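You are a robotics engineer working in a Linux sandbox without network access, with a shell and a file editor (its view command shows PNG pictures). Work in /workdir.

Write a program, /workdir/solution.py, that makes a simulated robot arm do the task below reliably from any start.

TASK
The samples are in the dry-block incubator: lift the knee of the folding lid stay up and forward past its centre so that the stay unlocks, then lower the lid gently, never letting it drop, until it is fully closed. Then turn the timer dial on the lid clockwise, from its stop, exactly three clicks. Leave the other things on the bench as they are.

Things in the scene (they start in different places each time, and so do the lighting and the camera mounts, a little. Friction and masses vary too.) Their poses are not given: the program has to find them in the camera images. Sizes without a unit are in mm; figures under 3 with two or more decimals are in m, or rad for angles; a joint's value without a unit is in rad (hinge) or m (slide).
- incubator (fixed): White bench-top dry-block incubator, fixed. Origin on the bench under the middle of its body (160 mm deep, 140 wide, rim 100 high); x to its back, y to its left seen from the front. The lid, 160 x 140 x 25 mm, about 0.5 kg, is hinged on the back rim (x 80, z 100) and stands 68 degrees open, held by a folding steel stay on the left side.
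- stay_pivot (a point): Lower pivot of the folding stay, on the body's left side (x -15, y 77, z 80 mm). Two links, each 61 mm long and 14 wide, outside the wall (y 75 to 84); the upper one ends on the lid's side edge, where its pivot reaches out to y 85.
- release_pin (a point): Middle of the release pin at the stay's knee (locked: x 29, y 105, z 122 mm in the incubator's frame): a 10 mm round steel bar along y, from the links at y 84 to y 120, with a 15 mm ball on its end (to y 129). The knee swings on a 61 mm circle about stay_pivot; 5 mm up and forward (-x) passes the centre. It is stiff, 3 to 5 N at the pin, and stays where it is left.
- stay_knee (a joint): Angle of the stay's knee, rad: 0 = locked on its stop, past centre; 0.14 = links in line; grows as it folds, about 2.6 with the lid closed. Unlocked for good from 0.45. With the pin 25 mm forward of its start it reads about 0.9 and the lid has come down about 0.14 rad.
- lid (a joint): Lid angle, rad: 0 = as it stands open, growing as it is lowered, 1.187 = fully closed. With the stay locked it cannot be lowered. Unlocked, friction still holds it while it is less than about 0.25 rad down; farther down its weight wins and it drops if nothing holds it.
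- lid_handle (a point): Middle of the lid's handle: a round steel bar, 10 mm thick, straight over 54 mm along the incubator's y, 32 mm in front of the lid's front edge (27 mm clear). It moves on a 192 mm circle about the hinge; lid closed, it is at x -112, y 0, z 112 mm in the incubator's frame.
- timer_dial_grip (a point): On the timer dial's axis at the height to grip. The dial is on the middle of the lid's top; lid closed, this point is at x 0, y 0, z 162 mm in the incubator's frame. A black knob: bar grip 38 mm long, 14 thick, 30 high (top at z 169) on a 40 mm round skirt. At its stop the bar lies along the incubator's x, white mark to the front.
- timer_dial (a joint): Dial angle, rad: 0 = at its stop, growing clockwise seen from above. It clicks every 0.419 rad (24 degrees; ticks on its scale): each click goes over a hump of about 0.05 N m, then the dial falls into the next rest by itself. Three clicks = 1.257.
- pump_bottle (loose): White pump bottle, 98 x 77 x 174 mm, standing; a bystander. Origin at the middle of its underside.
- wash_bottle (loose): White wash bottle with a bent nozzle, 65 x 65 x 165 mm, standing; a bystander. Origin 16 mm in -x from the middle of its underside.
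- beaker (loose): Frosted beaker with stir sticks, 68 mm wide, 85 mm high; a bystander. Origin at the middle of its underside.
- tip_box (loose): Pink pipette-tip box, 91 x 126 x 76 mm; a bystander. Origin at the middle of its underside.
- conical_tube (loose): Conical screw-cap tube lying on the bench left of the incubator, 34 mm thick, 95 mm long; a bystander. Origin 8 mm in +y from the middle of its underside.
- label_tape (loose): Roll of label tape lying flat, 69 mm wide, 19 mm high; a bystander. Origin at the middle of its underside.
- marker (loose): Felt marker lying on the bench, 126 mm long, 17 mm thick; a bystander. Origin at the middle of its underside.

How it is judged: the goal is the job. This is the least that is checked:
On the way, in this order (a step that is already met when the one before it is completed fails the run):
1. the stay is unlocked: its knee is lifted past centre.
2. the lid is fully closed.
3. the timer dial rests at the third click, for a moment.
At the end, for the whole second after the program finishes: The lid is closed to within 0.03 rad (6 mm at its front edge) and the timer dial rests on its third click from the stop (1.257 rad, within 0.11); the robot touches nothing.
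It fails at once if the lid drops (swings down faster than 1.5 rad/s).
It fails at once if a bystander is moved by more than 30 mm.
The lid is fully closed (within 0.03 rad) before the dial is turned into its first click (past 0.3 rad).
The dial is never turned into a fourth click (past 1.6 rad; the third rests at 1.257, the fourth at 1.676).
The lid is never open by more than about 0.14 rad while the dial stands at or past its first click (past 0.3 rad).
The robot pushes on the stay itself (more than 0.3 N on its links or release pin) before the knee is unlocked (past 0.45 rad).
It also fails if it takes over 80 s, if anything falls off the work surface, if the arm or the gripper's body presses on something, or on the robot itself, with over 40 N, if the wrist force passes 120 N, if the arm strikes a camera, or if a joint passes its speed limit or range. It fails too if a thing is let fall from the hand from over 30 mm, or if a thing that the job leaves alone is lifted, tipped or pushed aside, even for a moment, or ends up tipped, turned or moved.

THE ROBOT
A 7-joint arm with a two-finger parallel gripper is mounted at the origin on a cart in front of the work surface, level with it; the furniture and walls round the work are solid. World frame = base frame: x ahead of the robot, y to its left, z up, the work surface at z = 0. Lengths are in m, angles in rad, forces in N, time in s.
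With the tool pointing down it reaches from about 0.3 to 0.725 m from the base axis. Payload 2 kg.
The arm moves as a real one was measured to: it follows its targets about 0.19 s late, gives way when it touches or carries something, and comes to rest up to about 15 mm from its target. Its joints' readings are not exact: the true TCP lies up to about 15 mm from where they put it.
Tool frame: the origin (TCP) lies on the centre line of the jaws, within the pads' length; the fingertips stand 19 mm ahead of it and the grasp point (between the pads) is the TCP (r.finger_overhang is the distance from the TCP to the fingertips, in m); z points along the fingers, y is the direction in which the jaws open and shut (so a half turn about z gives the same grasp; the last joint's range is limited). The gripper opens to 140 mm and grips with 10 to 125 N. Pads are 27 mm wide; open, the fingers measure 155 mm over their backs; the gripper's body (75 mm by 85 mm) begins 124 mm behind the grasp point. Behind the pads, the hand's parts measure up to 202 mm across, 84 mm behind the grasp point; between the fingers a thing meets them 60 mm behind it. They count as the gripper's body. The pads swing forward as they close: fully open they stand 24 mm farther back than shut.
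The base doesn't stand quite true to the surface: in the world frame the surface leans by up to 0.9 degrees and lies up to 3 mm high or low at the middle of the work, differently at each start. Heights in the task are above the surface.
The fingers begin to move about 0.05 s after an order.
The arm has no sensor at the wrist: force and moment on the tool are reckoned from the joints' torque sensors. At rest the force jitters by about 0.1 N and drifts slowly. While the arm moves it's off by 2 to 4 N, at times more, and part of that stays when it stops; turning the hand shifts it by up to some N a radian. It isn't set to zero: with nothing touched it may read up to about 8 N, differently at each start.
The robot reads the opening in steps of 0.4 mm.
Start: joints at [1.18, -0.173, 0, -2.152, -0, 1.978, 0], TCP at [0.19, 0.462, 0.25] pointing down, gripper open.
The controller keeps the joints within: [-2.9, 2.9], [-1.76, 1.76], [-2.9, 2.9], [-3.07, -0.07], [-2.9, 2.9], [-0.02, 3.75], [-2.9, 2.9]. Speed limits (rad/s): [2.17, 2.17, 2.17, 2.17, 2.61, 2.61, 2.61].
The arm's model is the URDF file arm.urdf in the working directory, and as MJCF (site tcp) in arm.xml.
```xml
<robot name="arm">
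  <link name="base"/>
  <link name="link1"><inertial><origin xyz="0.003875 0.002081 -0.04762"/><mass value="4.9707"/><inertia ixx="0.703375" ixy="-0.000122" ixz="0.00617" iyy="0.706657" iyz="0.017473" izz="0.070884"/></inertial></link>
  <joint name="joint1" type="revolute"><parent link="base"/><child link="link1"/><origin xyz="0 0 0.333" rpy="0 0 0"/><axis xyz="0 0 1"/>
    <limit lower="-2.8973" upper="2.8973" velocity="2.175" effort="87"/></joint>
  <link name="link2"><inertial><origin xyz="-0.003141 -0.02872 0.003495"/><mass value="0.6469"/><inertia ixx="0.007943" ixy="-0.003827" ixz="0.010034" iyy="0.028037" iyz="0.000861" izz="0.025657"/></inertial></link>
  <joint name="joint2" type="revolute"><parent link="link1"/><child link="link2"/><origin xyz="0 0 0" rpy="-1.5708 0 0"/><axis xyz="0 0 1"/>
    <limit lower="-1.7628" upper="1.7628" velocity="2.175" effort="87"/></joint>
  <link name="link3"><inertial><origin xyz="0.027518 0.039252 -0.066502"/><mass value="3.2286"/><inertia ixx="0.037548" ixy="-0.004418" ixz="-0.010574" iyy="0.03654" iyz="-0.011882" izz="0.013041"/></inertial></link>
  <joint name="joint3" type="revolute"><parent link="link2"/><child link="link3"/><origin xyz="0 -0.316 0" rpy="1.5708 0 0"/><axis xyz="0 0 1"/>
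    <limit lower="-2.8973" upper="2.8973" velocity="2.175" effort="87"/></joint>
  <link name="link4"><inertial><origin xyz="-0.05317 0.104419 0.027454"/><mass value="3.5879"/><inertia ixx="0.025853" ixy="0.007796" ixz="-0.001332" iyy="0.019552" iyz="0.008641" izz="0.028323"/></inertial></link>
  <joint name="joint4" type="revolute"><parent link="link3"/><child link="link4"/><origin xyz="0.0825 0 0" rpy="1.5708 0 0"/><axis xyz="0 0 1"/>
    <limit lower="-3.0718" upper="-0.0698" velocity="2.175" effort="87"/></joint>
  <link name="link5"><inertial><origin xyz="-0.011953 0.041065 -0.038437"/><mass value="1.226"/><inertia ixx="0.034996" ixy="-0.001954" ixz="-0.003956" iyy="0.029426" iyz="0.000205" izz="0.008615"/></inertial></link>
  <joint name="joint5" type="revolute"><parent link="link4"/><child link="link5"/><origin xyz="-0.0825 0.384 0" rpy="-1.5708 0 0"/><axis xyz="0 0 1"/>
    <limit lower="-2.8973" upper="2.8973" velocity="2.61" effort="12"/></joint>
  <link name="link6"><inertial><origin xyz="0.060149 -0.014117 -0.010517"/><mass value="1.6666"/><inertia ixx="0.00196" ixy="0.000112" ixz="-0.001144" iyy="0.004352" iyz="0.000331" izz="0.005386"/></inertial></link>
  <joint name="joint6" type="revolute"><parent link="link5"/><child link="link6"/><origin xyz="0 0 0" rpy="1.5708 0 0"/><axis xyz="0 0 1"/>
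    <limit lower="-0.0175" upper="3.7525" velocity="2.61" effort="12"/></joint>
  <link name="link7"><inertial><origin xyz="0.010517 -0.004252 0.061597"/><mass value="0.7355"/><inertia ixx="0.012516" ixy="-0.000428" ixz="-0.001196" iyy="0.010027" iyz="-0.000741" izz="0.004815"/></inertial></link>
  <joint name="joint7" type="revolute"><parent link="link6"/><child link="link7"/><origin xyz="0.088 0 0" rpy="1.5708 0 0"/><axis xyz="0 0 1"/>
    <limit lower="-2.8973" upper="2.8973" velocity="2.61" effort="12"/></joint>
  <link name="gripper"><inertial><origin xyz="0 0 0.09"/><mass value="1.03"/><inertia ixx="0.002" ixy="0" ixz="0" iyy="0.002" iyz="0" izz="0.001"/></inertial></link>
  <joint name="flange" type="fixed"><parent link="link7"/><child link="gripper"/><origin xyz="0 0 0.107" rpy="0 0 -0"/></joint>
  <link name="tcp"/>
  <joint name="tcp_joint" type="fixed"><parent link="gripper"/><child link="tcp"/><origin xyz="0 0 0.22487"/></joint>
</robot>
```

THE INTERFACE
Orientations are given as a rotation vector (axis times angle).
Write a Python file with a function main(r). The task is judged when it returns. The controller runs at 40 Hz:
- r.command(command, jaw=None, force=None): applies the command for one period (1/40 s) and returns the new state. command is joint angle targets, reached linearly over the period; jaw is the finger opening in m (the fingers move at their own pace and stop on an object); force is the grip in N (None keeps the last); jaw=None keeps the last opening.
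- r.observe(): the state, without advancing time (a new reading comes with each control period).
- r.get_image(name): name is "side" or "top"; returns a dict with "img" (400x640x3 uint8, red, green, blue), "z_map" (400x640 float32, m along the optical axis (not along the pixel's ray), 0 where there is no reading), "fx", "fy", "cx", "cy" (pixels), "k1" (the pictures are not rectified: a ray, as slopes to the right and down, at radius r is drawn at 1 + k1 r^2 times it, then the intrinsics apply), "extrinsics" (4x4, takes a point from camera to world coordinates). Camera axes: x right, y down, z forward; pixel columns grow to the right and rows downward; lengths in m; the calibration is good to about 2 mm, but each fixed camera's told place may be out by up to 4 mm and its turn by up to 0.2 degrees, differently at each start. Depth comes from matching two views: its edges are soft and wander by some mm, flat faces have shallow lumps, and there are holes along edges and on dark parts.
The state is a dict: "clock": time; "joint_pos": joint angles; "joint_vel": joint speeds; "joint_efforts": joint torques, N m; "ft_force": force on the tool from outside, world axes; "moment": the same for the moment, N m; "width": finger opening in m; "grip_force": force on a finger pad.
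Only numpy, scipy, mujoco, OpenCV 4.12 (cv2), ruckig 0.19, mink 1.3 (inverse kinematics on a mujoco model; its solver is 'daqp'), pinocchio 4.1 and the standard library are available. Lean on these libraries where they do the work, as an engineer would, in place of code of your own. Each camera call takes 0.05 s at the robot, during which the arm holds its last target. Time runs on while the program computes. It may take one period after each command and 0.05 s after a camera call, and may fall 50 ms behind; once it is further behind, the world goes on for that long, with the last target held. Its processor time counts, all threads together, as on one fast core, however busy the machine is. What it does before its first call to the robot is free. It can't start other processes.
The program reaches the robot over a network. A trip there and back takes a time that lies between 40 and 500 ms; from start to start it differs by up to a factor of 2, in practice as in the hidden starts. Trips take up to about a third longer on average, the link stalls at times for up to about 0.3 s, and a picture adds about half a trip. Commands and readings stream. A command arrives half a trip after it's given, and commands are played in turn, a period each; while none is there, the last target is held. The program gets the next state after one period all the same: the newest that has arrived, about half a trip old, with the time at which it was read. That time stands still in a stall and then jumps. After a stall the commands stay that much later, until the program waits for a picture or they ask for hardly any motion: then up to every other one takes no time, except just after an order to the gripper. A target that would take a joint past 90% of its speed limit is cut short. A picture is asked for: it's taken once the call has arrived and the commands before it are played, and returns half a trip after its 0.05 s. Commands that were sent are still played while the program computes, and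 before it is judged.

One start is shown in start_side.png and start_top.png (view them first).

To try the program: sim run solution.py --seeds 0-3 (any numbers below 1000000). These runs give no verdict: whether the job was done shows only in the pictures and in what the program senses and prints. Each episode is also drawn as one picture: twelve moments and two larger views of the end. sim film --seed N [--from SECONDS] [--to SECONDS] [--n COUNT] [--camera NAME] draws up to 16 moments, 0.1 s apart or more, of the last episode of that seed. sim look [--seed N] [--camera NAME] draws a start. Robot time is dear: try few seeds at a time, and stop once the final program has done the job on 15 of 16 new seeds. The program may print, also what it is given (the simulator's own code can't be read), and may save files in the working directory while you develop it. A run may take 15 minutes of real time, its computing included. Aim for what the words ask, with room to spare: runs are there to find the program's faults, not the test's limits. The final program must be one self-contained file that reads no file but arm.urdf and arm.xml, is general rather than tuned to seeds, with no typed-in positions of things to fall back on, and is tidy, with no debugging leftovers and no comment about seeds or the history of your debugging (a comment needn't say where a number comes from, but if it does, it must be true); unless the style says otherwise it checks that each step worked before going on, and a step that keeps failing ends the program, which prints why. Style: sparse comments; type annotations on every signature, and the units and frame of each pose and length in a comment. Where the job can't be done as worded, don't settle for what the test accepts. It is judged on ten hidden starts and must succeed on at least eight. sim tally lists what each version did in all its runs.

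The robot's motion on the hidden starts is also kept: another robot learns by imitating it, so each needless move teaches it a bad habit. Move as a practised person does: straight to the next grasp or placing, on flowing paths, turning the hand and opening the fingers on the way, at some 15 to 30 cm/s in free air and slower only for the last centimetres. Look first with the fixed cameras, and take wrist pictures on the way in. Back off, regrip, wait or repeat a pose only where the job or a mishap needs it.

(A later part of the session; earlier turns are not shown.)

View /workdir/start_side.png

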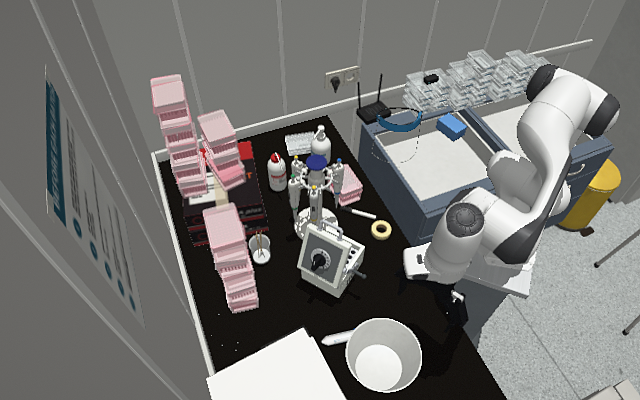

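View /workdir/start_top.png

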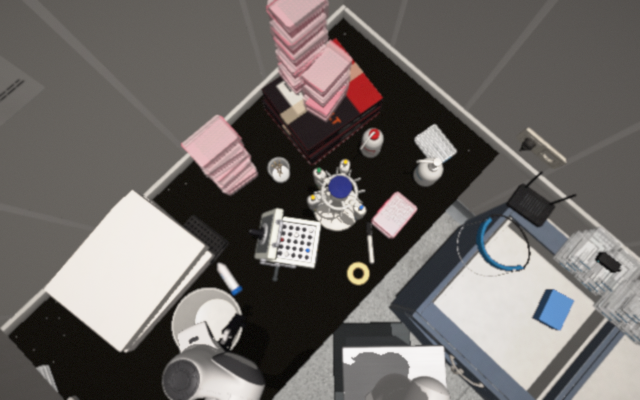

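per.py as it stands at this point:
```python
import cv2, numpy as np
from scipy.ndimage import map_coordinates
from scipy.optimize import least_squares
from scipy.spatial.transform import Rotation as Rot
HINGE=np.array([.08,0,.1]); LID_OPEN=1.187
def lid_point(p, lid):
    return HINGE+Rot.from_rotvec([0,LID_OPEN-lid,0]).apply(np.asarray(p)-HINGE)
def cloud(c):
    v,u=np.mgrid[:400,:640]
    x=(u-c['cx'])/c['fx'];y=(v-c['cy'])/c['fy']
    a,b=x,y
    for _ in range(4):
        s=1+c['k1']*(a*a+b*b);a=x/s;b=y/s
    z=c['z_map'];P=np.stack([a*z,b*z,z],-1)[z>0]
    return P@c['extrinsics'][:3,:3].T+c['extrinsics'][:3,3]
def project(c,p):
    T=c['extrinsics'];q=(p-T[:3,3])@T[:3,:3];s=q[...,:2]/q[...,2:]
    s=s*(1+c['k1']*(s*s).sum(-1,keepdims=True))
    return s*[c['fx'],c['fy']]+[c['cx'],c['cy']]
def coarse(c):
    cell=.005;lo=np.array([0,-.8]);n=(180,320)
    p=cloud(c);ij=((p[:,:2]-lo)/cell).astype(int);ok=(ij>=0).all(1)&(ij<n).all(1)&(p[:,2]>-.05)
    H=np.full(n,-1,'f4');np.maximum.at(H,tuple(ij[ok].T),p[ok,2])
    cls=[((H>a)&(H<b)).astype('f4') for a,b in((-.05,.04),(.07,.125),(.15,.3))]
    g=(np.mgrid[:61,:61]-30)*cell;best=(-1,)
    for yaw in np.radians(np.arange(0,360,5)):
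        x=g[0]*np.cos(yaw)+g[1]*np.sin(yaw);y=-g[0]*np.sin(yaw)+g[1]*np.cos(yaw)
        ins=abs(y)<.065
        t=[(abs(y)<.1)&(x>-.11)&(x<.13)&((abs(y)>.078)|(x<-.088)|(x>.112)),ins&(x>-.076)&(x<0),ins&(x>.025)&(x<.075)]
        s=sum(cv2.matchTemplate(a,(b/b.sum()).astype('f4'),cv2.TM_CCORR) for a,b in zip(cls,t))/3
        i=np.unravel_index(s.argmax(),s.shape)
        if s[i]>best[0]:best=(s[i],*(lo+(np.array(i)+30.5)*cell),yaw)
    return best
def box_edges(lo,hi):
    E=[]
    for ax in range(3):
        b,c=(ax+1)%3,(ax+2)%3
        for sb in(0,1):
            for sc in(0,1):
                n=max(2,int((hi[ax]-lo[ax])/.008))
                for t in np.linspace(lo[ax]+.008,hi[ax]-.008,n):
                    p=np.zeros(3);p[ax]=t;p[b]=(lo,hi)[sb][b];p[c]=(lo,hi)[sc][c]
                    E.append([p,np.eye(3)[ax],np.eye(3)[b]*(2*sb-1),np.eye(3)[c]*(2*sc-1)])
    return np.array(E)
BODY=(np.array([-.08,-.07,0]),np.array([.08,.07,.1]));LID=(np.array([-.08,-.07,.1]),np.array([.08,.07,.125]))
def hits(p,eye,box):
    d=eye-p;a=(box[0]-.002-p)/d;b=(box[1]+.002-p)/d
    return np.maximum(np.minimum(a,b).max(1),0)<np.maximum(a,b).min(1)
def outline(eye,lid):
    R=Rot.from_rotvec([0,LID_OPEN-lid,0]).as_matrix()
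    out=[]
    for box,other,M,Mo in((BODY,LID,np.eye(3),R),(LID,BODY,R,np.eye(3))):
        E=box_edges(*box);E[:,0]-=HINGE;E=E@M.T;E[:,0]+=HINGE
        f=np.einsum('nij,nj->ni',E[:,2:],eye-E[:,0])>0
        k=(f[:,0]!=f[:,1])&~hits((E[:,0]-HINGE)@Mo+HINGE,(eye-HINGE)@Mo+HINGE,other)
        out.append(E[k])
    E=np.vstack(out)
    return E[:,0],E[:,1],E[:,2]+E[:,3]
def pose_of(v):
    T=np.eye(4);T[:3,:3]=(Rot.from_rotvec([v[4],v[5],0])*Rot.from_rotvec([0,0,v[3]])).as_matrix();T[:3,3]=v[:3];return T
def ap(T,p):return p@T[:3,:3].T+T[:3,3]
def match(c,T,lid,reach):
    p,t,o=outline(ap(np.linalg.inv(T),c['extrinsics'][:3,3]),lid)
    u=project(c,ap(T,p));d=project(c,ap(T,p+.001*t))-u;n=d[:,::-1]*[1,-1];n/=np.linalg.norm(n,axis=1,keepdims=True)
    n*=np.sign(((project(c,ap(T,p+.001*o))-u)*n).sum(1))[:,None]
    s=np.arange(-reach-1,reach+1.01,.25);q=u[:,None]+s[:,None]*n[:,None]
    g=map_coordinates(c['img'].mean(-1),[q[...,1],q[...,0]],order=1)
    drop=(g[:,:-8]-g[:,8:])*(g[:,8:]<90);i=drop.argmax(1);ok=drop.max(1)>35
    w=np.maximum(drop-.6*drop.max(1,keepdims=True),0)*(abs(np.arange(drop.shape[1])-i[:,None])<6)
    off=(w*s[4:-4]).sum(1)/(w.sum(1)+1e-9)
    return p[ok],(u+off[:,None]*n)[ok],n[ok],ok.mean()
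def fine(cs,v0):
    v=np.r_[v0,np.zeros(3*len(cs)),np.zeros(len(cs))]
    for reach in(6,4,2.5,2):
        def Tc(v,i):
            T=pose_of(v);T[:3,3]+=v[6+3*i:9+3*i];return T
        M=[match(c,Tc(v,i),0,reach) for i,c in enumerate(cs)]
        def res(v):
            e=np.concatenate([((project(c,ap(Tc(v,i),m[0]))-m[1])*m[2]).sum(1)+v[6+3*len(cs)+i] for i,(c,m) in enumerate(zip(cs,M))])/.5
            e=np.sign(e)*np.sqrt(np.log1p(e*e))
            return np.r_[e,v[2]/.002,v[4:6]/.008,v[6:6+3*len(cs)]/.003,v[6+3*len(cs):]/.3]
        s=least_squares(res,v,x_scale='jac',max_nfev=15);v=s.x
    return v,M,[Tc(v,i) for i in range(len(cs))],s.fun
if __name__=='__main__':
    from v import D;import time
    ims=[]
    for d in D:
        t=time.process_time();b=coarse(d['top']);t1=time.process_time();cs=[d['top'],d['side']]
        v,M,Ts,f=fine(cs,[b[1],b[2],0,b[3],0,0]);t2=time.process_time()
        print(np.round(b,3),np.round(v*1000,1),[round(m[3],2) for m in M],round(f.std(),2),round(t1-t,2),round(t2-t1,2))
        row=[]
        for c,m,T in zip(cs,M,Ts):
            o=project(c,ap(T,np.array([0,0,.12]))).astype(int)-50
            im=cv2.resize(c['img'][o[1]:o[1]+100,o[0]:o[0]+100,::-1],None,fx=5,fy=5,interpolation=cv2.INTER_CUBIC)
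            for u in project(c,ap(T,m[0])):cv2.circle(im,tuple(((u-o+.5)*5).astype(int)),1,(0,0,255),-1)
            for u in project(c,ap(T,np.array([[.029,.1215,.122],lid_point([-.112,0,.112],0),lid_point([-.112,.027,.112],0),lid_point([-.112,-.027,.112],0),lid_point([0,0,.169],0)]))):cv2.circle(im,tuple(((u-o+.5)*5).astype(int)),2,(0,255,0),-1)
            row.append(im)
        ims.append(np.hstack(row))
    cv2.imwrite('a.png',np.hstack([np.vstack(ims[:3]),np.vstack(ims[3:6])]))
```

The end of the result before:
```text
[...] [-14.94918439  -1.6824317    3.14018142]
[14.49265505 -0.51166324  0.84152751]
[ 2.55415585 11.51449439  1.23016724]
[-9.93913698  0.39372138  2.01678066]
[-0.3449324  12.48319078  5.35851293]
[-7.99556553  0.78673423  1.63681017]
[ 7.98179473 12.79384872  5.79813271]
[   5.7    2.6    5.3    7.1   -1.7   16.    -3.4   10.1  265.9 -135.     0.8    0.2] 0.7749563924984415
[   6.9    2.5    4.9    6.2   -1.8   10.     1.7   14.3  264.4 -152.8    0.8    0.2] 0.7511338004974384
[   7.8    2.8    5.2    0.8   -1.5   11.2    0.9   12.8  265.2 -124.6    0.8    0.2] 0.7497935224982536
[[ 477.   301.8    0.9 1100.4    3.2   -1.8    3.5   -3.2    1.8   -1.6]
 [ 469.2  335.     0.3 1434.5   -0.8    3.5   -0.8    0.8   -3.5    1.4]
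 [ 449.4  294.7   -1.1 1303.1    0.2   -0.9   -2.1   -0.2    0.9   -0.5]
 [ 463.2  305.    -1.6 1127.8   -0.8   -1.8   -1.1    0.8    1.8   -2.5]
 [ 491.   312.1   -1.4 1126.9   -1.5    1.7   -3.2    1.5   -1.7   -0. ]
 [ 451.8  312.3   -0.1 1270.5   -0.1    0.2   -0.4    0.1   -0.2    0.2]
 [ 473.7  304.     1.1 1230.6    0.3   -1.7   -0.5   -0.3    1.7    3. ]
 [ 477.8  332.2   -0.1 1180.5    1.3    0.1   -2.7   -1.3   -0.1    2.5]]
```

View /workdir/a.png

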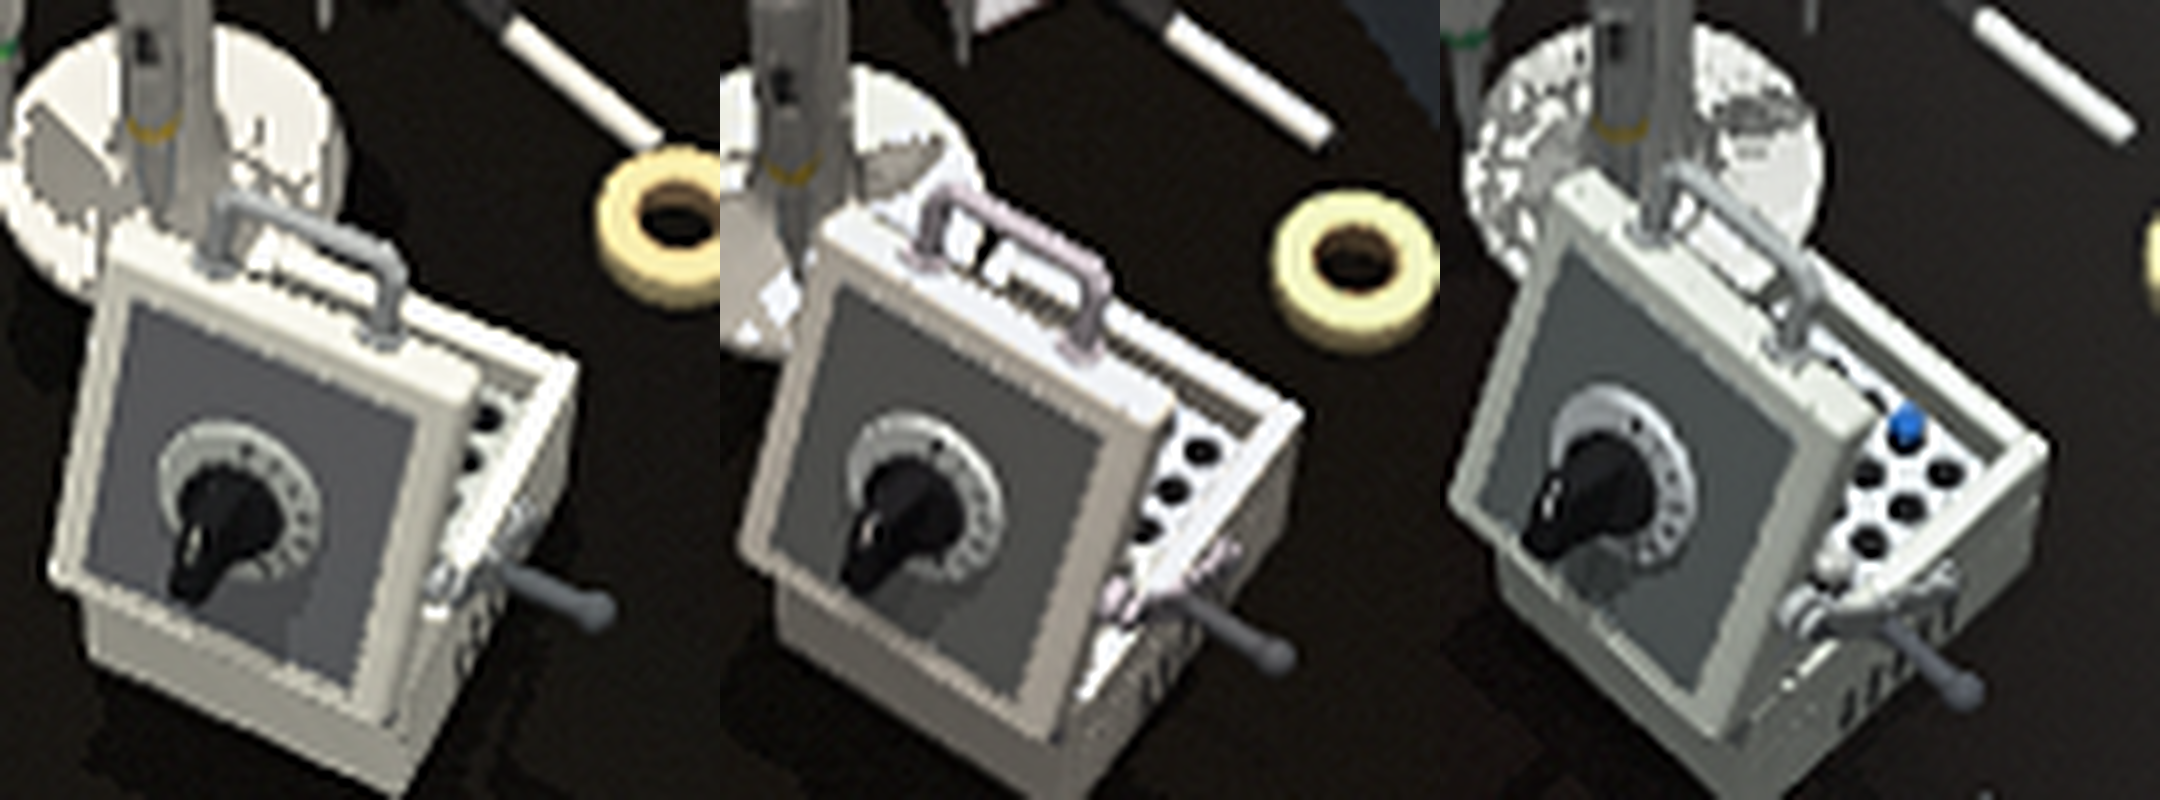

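```bash
cd /workdir; cat > exp1.py <<'E'
import numpy as np, pickle, time, mujoco, mink, sys
sys.path.insert(0,'.')
E
sed '/^if __name__/,$d' per.py >> exp1.py; cat >> exp1.py <<'E'
from scipy.spatial.transform import Slerp
model=mujoco.MjModel.from_xml_path('arm.xml');cfg=mink.Configuration(model)
task=mink.FrameTask('tcp','site',1.,.5);post=mink.PostureTask(model,cost=[0,0,.003,0,0,0,0]);post.set_target(np.zeros(7))
def ik(q,p,R):
    cfg.update(q);task.set_target(mink.SE3.from_rotation_and_translation(mink.SO3.from_matrix(R.as_matrix()),p))
    for _ in range(3):cfg.integrate_inplace(mink.solve_ik(cfg,[task,post],1.,'daqp',1e-6),1.)
    return cfg.q.copy()
def fk(q):
    cfg.update(q);T=cfg.get_transform_frame_to_world('tcp','site').as_matrix();return T[:3,3],Rot.from_matrix(T[:3,:3])
def main(r):
    q=r.observe()['joint_pos'].copy();log=[];ims=[]
    cs=[r.get_image('top'),r.get_image('side')];b=coarse(cs[0]);v=fine(cs,[b[1],b[2],0,b[3],0,0])[0];v[4:6]=0;T=pose_of(v);Ri=Rot.from_matrix(T[:3,:3])
    def go(p,R,t,jaw=None,hold=1.2,pic=False):
        nonlocal q
        p=ap(T,np.array(p));R=Ri*R;p0,R0=fk(q);sl=Slerp([0,1],Rot.concatenate([R0,R]));n=int(t*40)
        for i in range(1,n+int(hold*40)+1):
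            s=min(i/n,1);s=s**3*(10-15*s+6*s*s);q=ik(q,p0+(p-p0)*s,sl(min(s,1)));st=r.command(q,jaw);log.append((q,st))
        if pic:ims.append((len(log),r.get_image('top'),r.get_image('side')))
    dn=Rot.from_matrix([[0,-1,0],[-1,0,0],[0,0,-1]])
    Rp=Rot.from_rotvec([-.4,0,0])*dn;Rh=Rot.from_rotvec([0,-.4,0])*dn
    go([.029,.14,.18],Rp,1.8,.05,pic=True)
    go([.019,.14,.18],Rp,.5);go([.0,.14,.195],Rp,.8,.01,pic=True)
    go([-.02,.14,.34],Rp,1.2,.04,hold=0);go([-.01,0,.34],Rh,1.3,.04,pic=True)
    go([-.11,0,.3],Rh,1.2,hold=0);go([-.15,0,.17],Rh,1.5,.01,pic=True)
    go([-.11,0,.3],dn,1.2,hold=0)
    go([-.05,0,.34],Rot.from_rotvec([0,0,1.57])*dn,1.5,.04,pic=True)
    go([-.05,0,.34],Rot.from_rotvec([0,0,1.57-1.257])*dn,1.5,.014,pic=True)
    pickle.dump((T,cs,log,ims),open('data/e_%d.pkl'%int(time.time()*1000),'wb'))
E
sim run exp1.py --seeds 0-2; ls pics data
```

```text
seed 0: ran (25.47 s, 0.47 s of it while the program computed)
  peaks (forces smoothed over 0.04 s; joint_speed as a share of its limit): {'wrist_N': 1.71, 'joint_speed': 0.71}
seed 1: ran (25.66 s, 0.38 s of it while the program computed)
  peaks (forces smoothed over 0.04 s; joint_speed as a share of its limit): {'wrist_N': 1.74, 'joint_speed': 0.68}
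seed 2: ran (26.62 s, 0.36 s of it while the program computed)
  peaks (forces smoothed over 0.04 s; joint_speed as a share of its limit): {'wrist_N': 1.71, 'joint_speed': 0.71}
seed 0 drawn, picture: /workdir/pics/film_11_0.png
seed 1 drawn, picture: /workdir/pics/film_11_1.png
seed 2 drawn, picture: /workdir/pics/film_11_2.png
3 run
data:
c_1799216963791.pkl
c_1799216963926.pkl
c_1799216964395.pkl
c_1799216964484.pkl
c_1799216978214.pkl
c_1799216978988.pkl
c_1799216979943.pkl
c_1799216980574.pkl
e_1799217285729.pkl
e_1799217286130.pkl
e_1799217287248.pkl

pics:
film_11_0.png
film_11_1.png
film_11_2.png
```

```bash
cd /workdir; cat > plot.py <<'E'
import numpy as np,cv2
def plot(panels,fn='p.png',W=1800,H=230):
    out=[]
    for name,t,Y in panels:
        Y=np.asarray(Y,float).reshape(len(t),-1);im=np.full((H,W,3),255,'u1');lo,hi=Y.min(),Y.max()+1e-9;t=np.asarray(t)
        X=lambda a:((a-t[0])/(t[-1]-t[0])*(W-60)+55);Z=lambda a:(H-15-(a-lo)/(hi-lo)*(H-30))
        for a in np.arange(np.ceil(t[0]),t[-1]):cv2.line(im,(int(X(a)),0),(int(X(a)),H),(225,)*3);cv2.putText(im,'%d'%a,(int(X(a)),H-2),0,.4,(0,0,0))
        st=10**np.floor(np.log10((hi-lo)/2));st*=2 if (hi-lo)/st>10 else 1
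        for a in np.arange(np.ceil(lo/st),hi/st)*st:cv2.line(im,(50,int(Z(a))),(W,int(Z(a))),(225,)*3);cv2.putText(im,'%.3g'%a,(0,int(Z(a))+4),0,.4,(0,0,0))
        for y,c in zip(Y.T,[(0,0,255),(0,160,0),(255,0,0),(0,0,0),(255,0,255),(200,200,0),(0,160,255)]):cv2.polylines(im,[np.c_[X(t),Z(y)].astype('i4')],False,c,1,cv2.LINE_AA)
        cv2.putText(im,name,(60,14),0,.5,(0,0,0));out.append(im)
    cv2.imwrite(fn,np.vstack(out))
E
cat > an1.py <<'E'
from exp1 import *;import glob;from plot import plot
np.set_printoptions(suppress=True,linewidth=200,precision=1)
rows=[]
for n,f in enumerate(sorted(glob.glob('data/e_*'))):
    T,cs,log,ims=pickle.load(open(f,'rb'));Ti=np.linalg.inv(T)
    qc=np.array([l[0] for l in log]);g=lambda k:np.array([l[1][k] for l in log]);q=g('joint_pos');t=np.arange(len(q))/40
    pc=ap(Ti,np.array([fk(a)[0] for a in qc]));p=ap(Ti,np.array([fk(a)[0] for a in q]))
    for i,*_ in ims:print((q-qc)[i-1]*1000,(p-pc)[i-1]*1000,g('ft_force')[i-1])
    if n==0:plot([('p',t,np.c_[pc,p]*1000),('err',t,np.clip((p-pc)*1000,-25,25)),('qe',t,np.clip((q-qc)*1000,-50,50)),('F',t,g('ft_force')@T[:3,:3]),('M',t,g('moment')@T[:3,:3]),('w',t,g('width')*1000),('clk',t,g('clock')-t)])
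    if n==0:
      for k in(1,2):
        row=[]
        for x in ims[:5]:
            c=x[k];P,R=fk(q[x[0]-1]);o=project(c,P).astype(int)-50
            im=cv2.resize(c['img'][o[1]:o[1]+100,o[0]:o[0]+100,::-1],None,fx=4,fy=4,interpolation=cv2.INTER_CUBIC);im=(255*(im/255)**.6).astype('u1')
            cv2.circle(im,tuple(((project(c,P)-o+.5)*4).astype(int)),2,(0,255,0),-1)
            h=cv2.applyColorMap(np.clip((c['z_map']-np.linalg.inv(c['extrinsics'])[2]@np.r_[P,1]+.2)/.4*255,0,255).astype('u1'),cv2.COLORMAP_TURBO)
            row.append(np.vstack([im,cv2.resize(h[o[1]:o[1]+100,o[0]:o[0]+100],None,fx=4,fy=4,interpolation=0)]))
        rows.append(np.hstack(row))
cv2.imwrite('a.png',np.vstack(rows))
E
python an1.py
```

View /workdir/p.png

View /workdir/a.png

View /workdir/pics/film_11_0.png

```text
[  2.4  -8.5  -5.7  -8.1  15.7   2.6 -22.1] [-2.8  1.9 -0.4] [ 7.3 -5.  -4. ]
[ 2.9 24.4 -5.7 20.8  6.9 12.4 -4.3] [ 9.6  0.6 -2.5] [ 7.2 -3.2 -3.9]
[ 10.8  -2.3 -11.1   0.3 -25.9 -14.7  19.3] [-6.4 -0.5 -2.4] [ 6.6 -5.8 -6.8]
[  9.2   7.  -11.2  17.4 -28.9 -22.4  25.8] [0.1 0.4 1.9] [ 7.  -5.4 -4.5]
[ -9.1  -8.4   2.9 -17.6  12.6  30.8   8.4] [ 4.1 -2.  -1.3] [ 2.9  4.  -5.1]
[ -9.1  -8.3   2.9 -17.6  12.5  29.7 -19.6] [ 3.8 -1.9 -1.4] [ 7.6 -3.4 -6.6]
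[  7.   -0.6  -5.6  11.4  17.8 -25.9 -23.7] [-2.8  1.2  2.2] [-7.9 -2.1 -2.4]
[ 6.5 26.3 -5.6 22.4 -3.   2.1 15.4] [ 7.2 -2.7 -1.3] [-5.8 -2.9 -2.7]
[ 11.6  -1.1  -8.5  -9.8 -23.7  29.1  17.1] [-2.5 -7.3 -2.6] [-4.8 -6.1 -4. ]
[  7.9   8.   -8.5  19.1 -26.8 -22.4  24.5] [-1.  -0.1  1.7] [-5.5 -4.8 -2.8]
[-10.7  -9.1   5.3 -18.7  13.   30.7   8.9] [ 3.5 -2.6 -1.2] [ 0.5 -4.8 -2.7]
[-10.7  -9.2   5.4 -18.6  13.   30.4 -19.1] [ 3.5 -2.5 -1.2] [-4.  -3.8 -0.8]
[  2.8  -8.9  -5.2  -7.1  15.7  -2.1 -21.9] [-3.7  2.  -0.1] [-2.7 -3.  -5.5]
[ 2.6 24.5 -5.3 20.5  6.2 12.5 -3.3] [ 9.5  0.7 -2.4] [-3.6 -0.6 -5.4]
[ 11.1  -3.1 -11.4  -0.4 -25.9 -14.2  19.2] [-6.4 -0.3 -2.3] [-1.5 -3.4 -5.7]
[  9.4   7.  -11.3  17.4 -28.9 -22.3  25.8] [0.1 0.5 2. ] [-3.  -1.1 -4.6]
[ -9.1  -8.1   2.9 -17.3  12.3  30.8   8.3] [ 4.1 -2.2 -1.4] [-0.7 -2.  -6. ]
[ -9.1  -8.2   2.9 -17.3  12.2  29.6 -19.6] [ 3.8 -2.  -1.4] [-2.5 -3.  -4.2]
```

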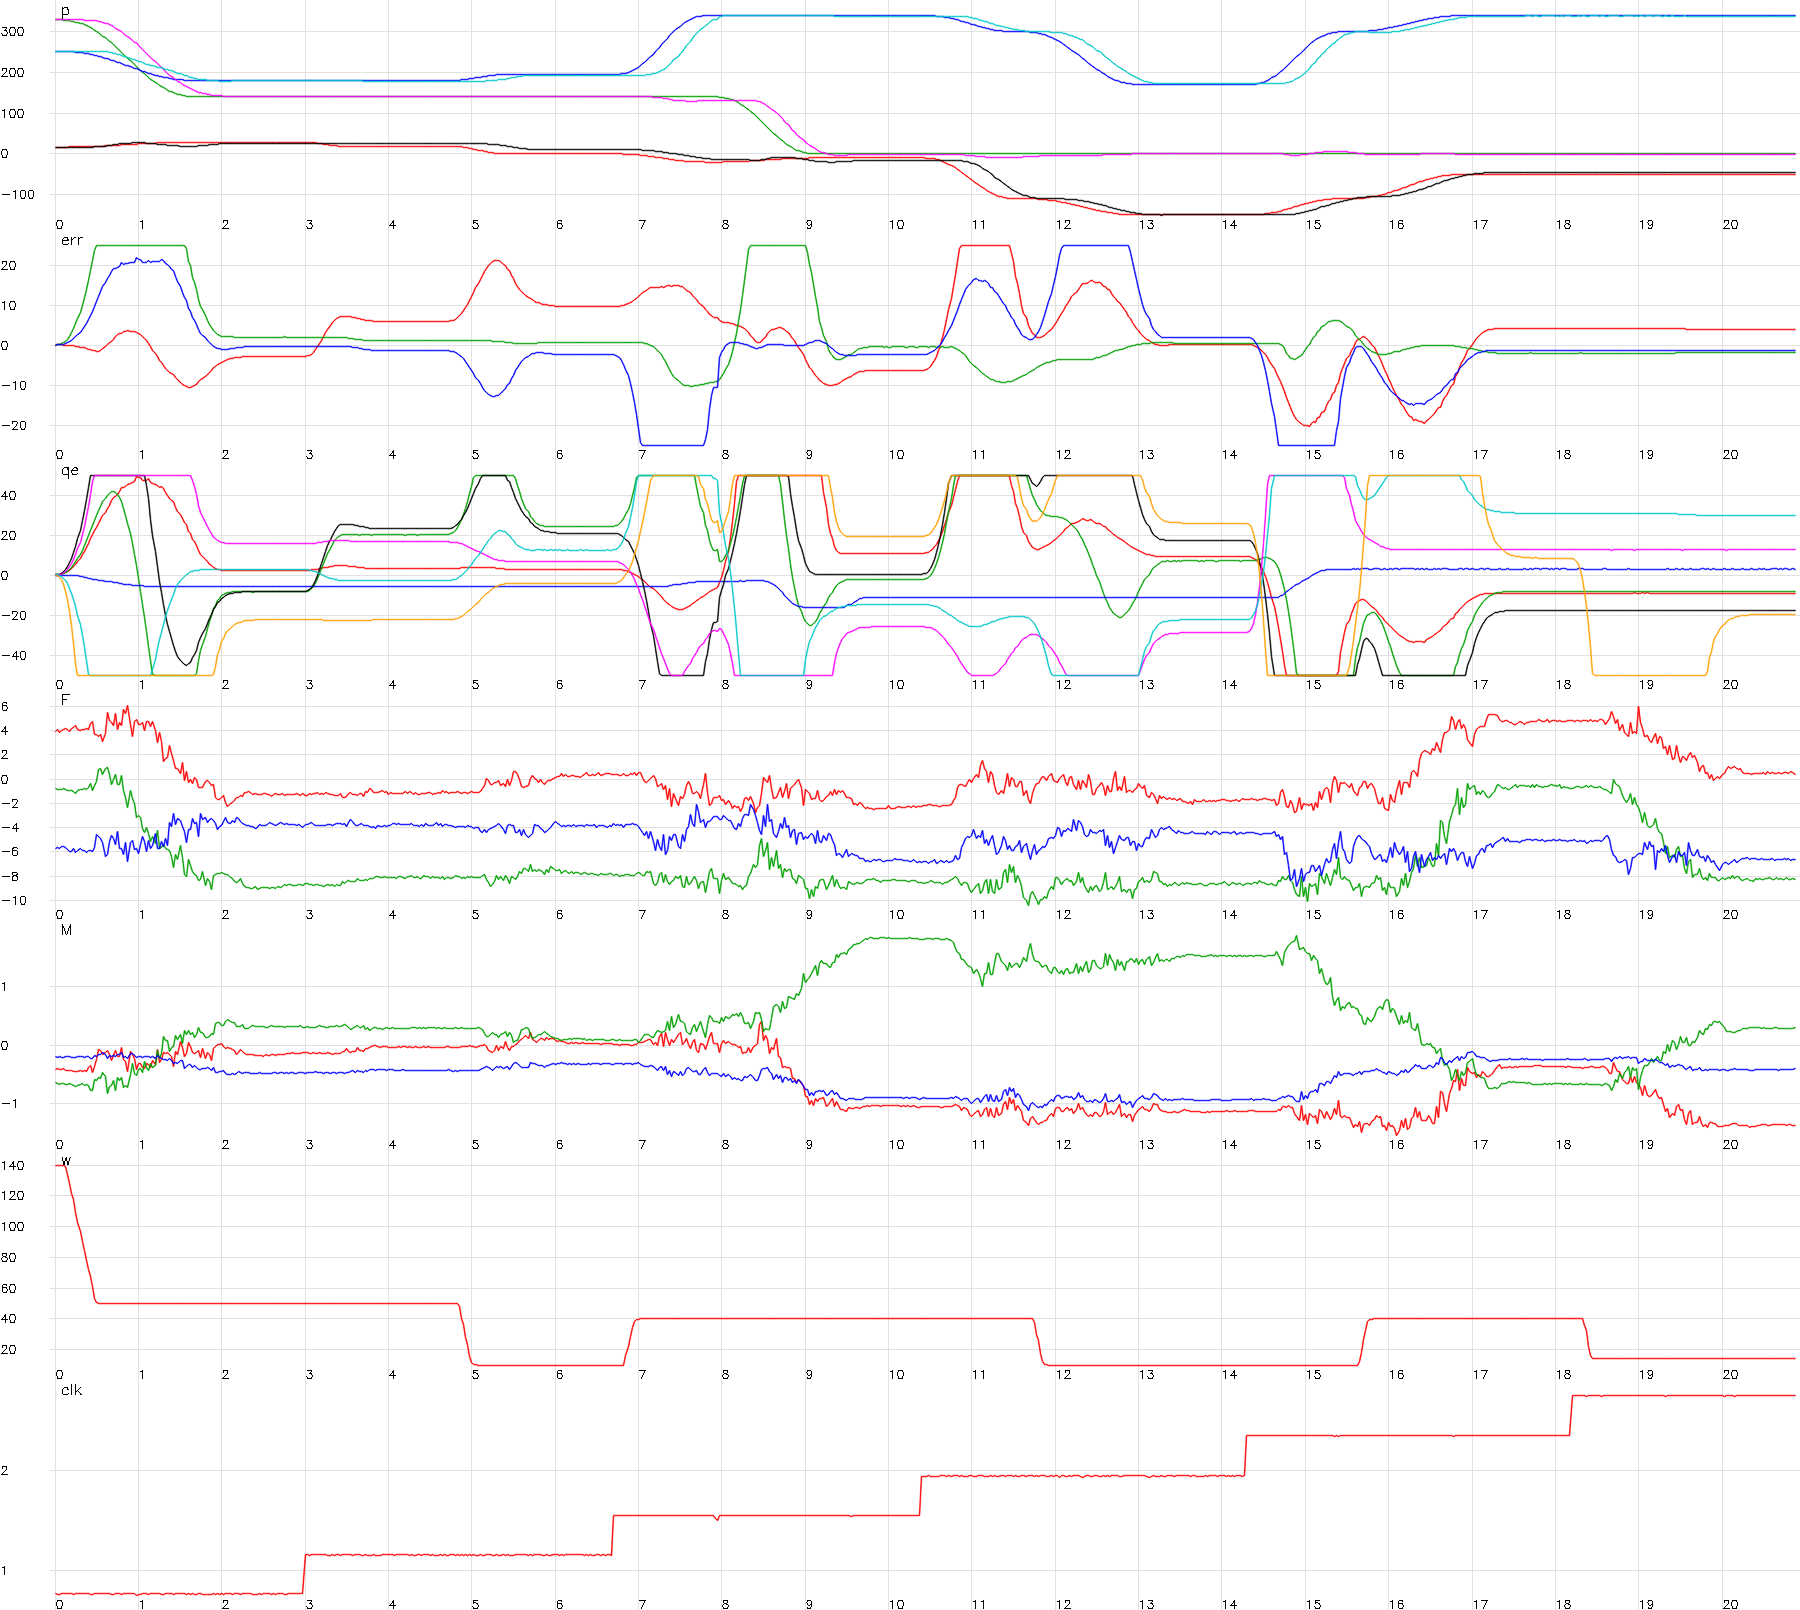

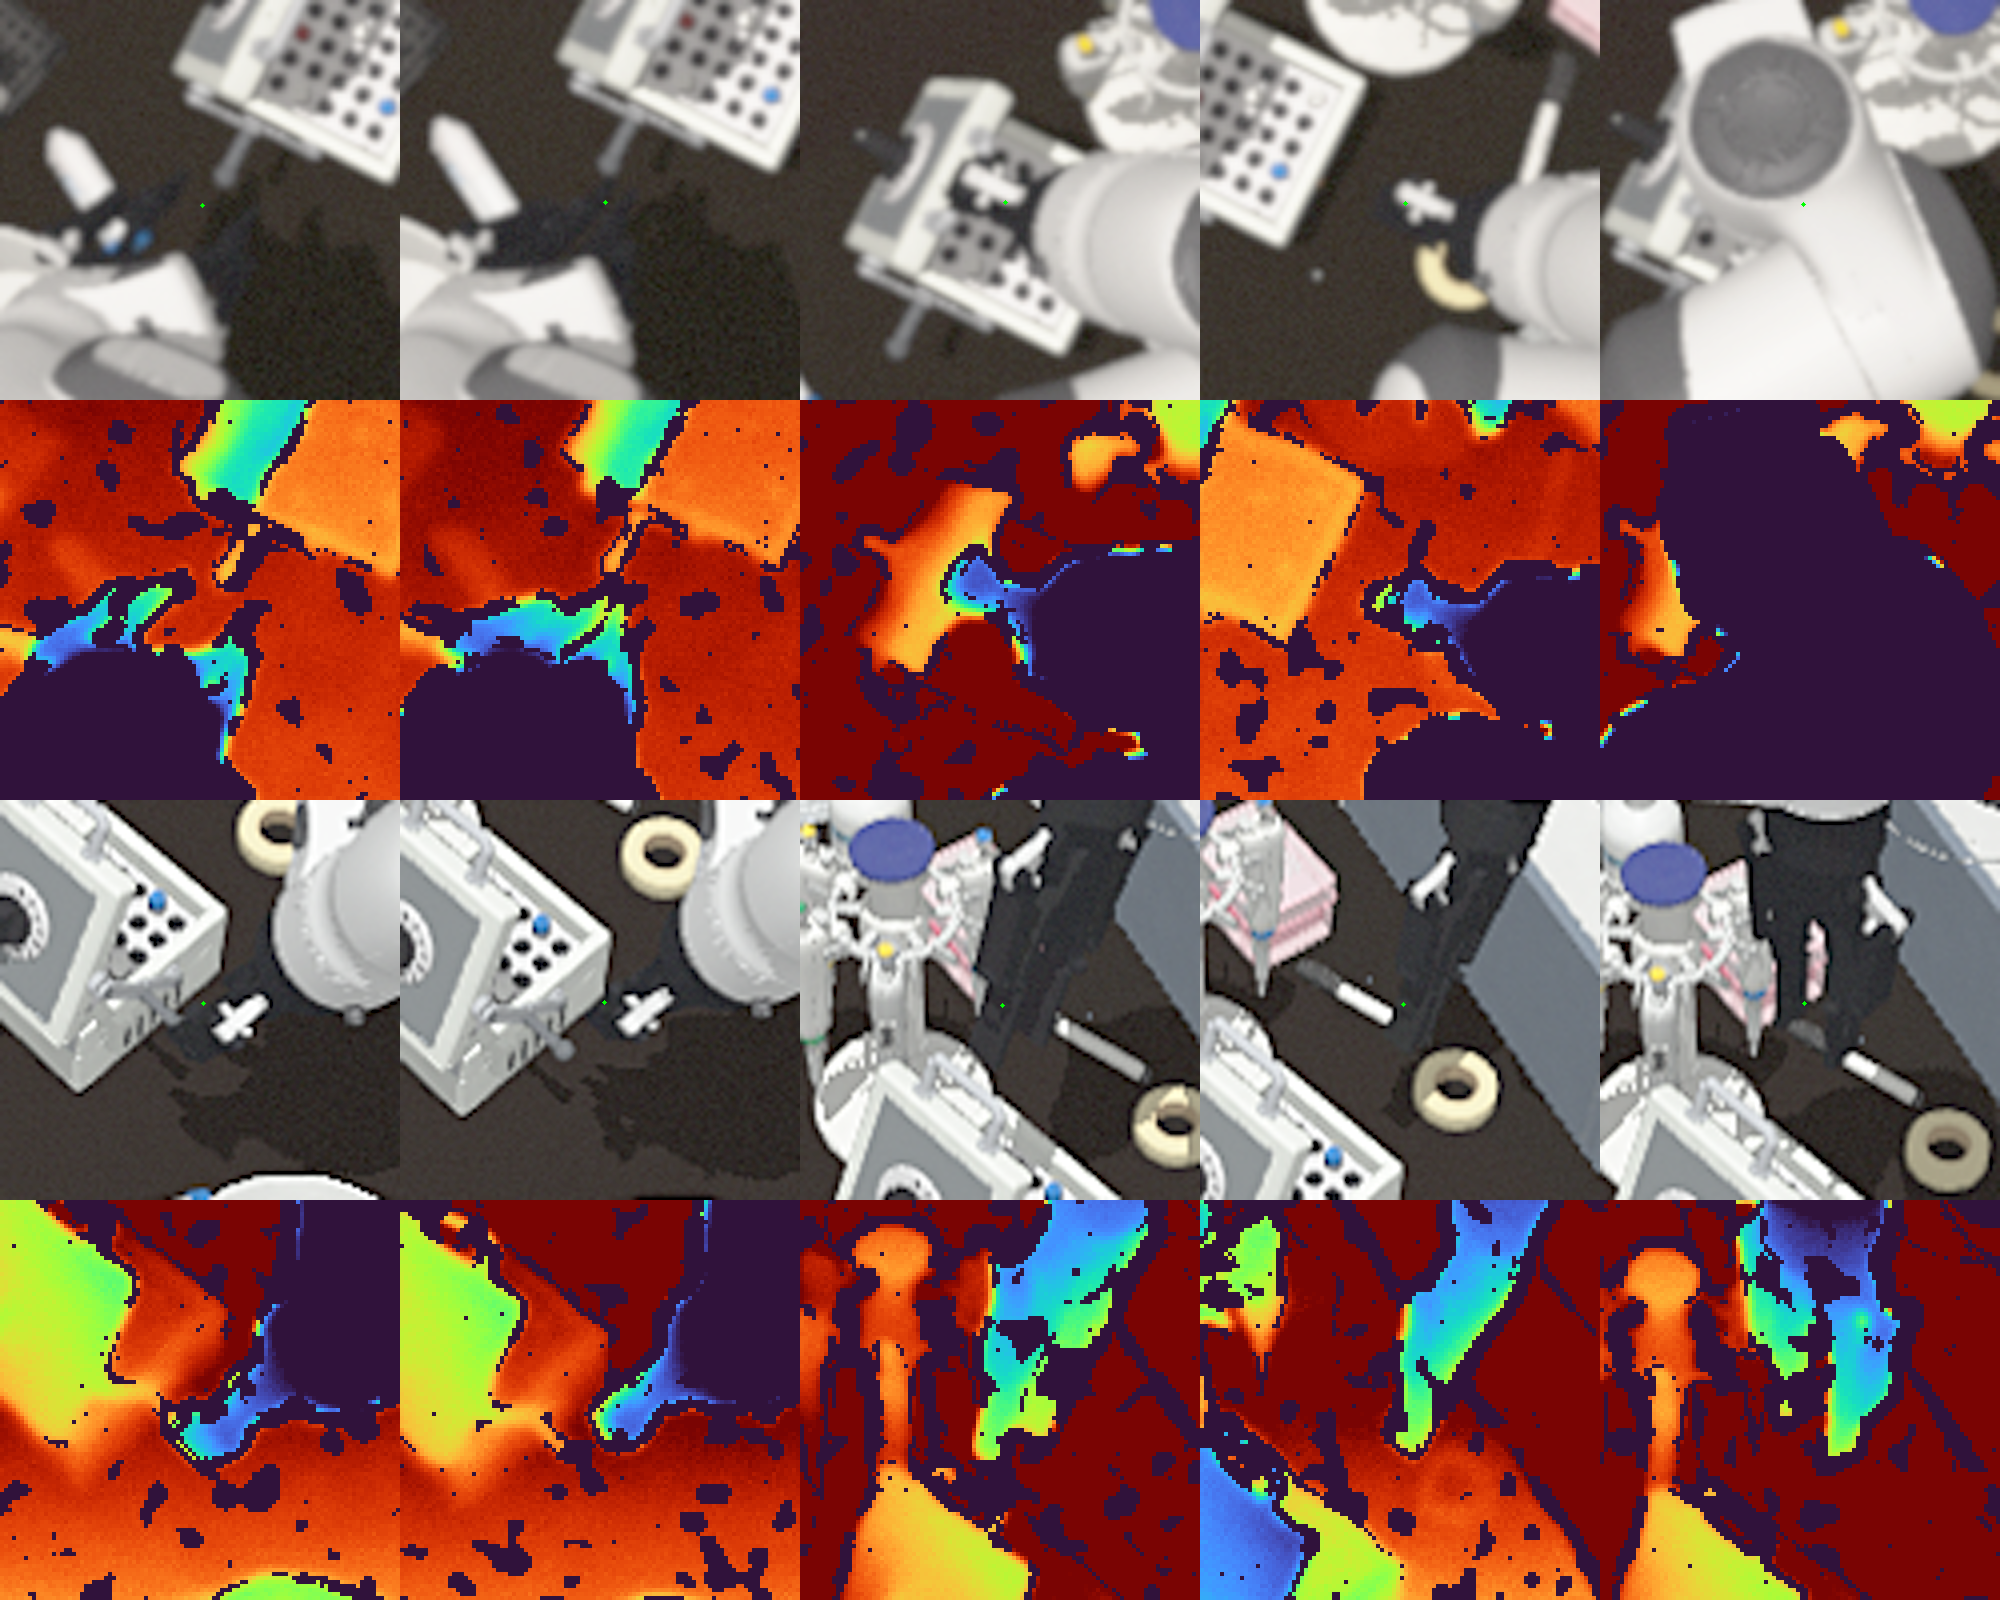

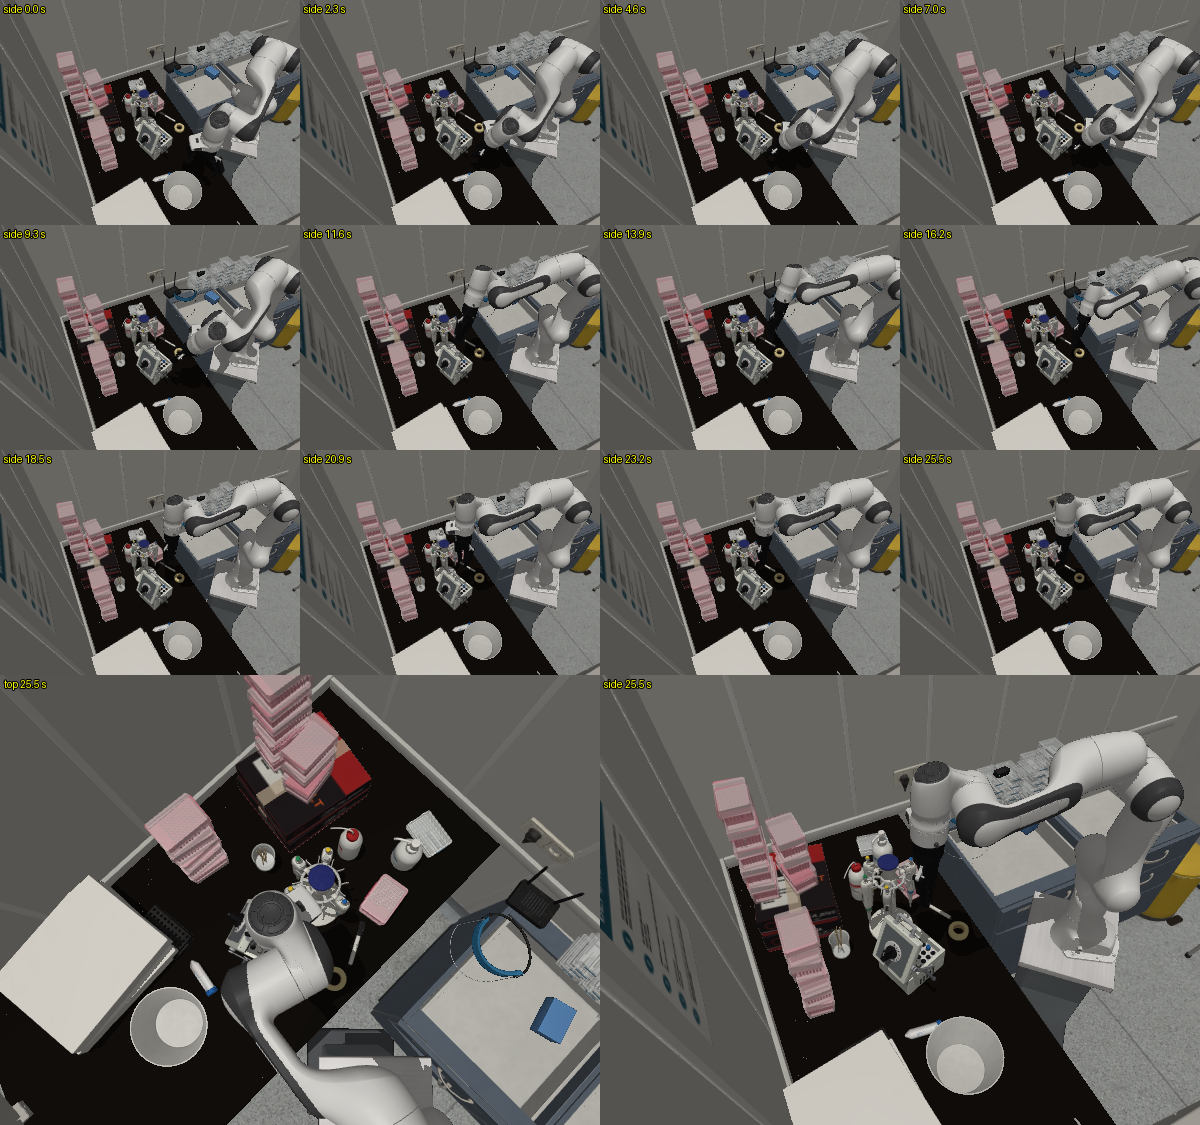

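```bash
cd /workdir; cat > an2.py <<'E'
from exp1 import *;import glob
from scipy.signal import savgol_filter as sg
np.set_printoptions(suppress=True,linewidth=200,precision=3)
dat=mujoco.MjData(model)
def JM(q,body):
    dat.qpos[:]=q;mujoco.mj_forward(model,dat);J=np.zeros((6,7));M=np.zeros((7,7))
    b=model.body('gripper').id
    mujoco.mj_jac(model,dat,J[:3],J[3:],dat.xpos[b]+body*dat.xmat[b].reshape(3,3)[:,2],b)
    for i in range(7):mujoco.mj_mulM(model,dat,M[i],np.eye(7)[i])
    return J,M
S=[]
for f in sorted(glob.glob('data/e_*')):
    T,cs,log,ims=pickle.load(open(f,'rb'))
    qc=np.array([l[0] for l in log]);g=lambda k:np.array([l[1][k] for l in log]);q=g('joint_pos');v=g('joint_vel');ck=g('clock');w=g('width')
    # delay from gripper start
    print('jaw moves at',np.argmax(w<.139),ck[:3],np.diff(ck)[:20])
    a=sg(v,5,2,deriv=1,delta=.025,axis=0);JJ=[JM(x,0) for x in q]
    ok=np.ones(len(q),bool);bad=np.flatnonzero(abs(np.diff(ck)-.025)>.006)
    for b in bad:ok[max(0,b-10):b+10]=False
    S.append((qc,q,v,a,np.array([j[0] for j in JJ]),np.array([j[1] for j in JJ]),ok))
def tau(x,s,d):
    qc,q,v,a,J,M,ok=s;i=np.arange(len(q));e=np.stack([np.interp(i-d,i,c) for c in qc.T],1)-q
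    Kx=np.repeat(x[14:16],3);Dx=np.repeat(x[16:18],3)
    return x[:7]*e-x[7:14]*v+np.einsum('nij,ni->nj',J,Kx*np.einsum('nij,nj->ni',J,e)-Dx*np.einsum('nij,nj->ni',J,v))-np.einsum('nij,nj->ni',M,a)
x0=np.r_[40,30,50,25,35,25,10,4,6,5,5,3,2,1,750,15,37,2,np.ones(7)*.5,np.zeros(7),4,4,6.]
def res(x):
    return np.concatenate([((tau(x,s,x[32+k])-x[18:25]*np.sign(s[2])-x[25:32]))[(abs(s[2])>.02)&s[6][:,None]] for k,s in enumerate(S)]+[(x[:18]/x0[:18]-1)*1.0,[(x[0]-40)*10,(x[6]-10)*10]])
s=least_squares(res,x0,x_scale='jac',loss='soft_l1',f_scale=.1);x=s.x
print(x[:7],x[7:14],x[14:18],x[18:25],x[25:32],x[32:],s.fun.std(),sep='\n')
im=np.full((800,1600,3),255,'u1')
for k,s in enumerate(S):
    t=tau(x,s,x[32+k])
    for j in range(7):
        ox,oy=200+400*(j%4),200+400*(j//4);cv2.line(im,(ox-200,oy),(ox+200,oy),(200,)*3)
        for a,b in zip(s[2][s[6],j],t[s[6],j]):cv2.circle(im,(int(ox+np.clip(a*400,-195,195)),int(oy-b*100)),1,[(255,0,0),(0,160,0),(0,0,255)][k])
cv2.imwrite('p.png',im)
E
python an2.py
```

View /workdir/p.png

```text
jaw moves at 6 [0.775 0.792 0.817] [0.017 0.025 0.033 0.025 0.025 0.025 0.025 0.025 0.017 0.033 0.025 0.025 0.025 0.025 0.025 0.025 0.017 0.025 0.033 0.025]
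jaw moves at 7 [0.792 0.808 0.842] [0.017 0.033 0.025 0.025 0.025 0.017 0.025 0.033 0.025 0.025 0.025 0.017 0.033 0.017 0.033 0.025 0.025 0.017 0.025 0.033]
jaw moves at 8 [0.833 0.85  0.875] [0.017 0.025 0.025 0.033 0.025 0.017 0.033 0.025 0.025 0.025 0.025 0.025 0.017 0.017 0.042 0.017 0.033 0.025 0.025 0.017]
[40. 30. 50. 25. 35. 25. 10.]
[4. 6. 5. 5. 3. 2. 1.]
[750.  15.  37.   2.]
[0.5 0.5 0.5 0.5 0.5 0.5 0.5]
[0. 0. 0. 0. 0. 0. 0.]
[4. 4. 6.]
0.0
```

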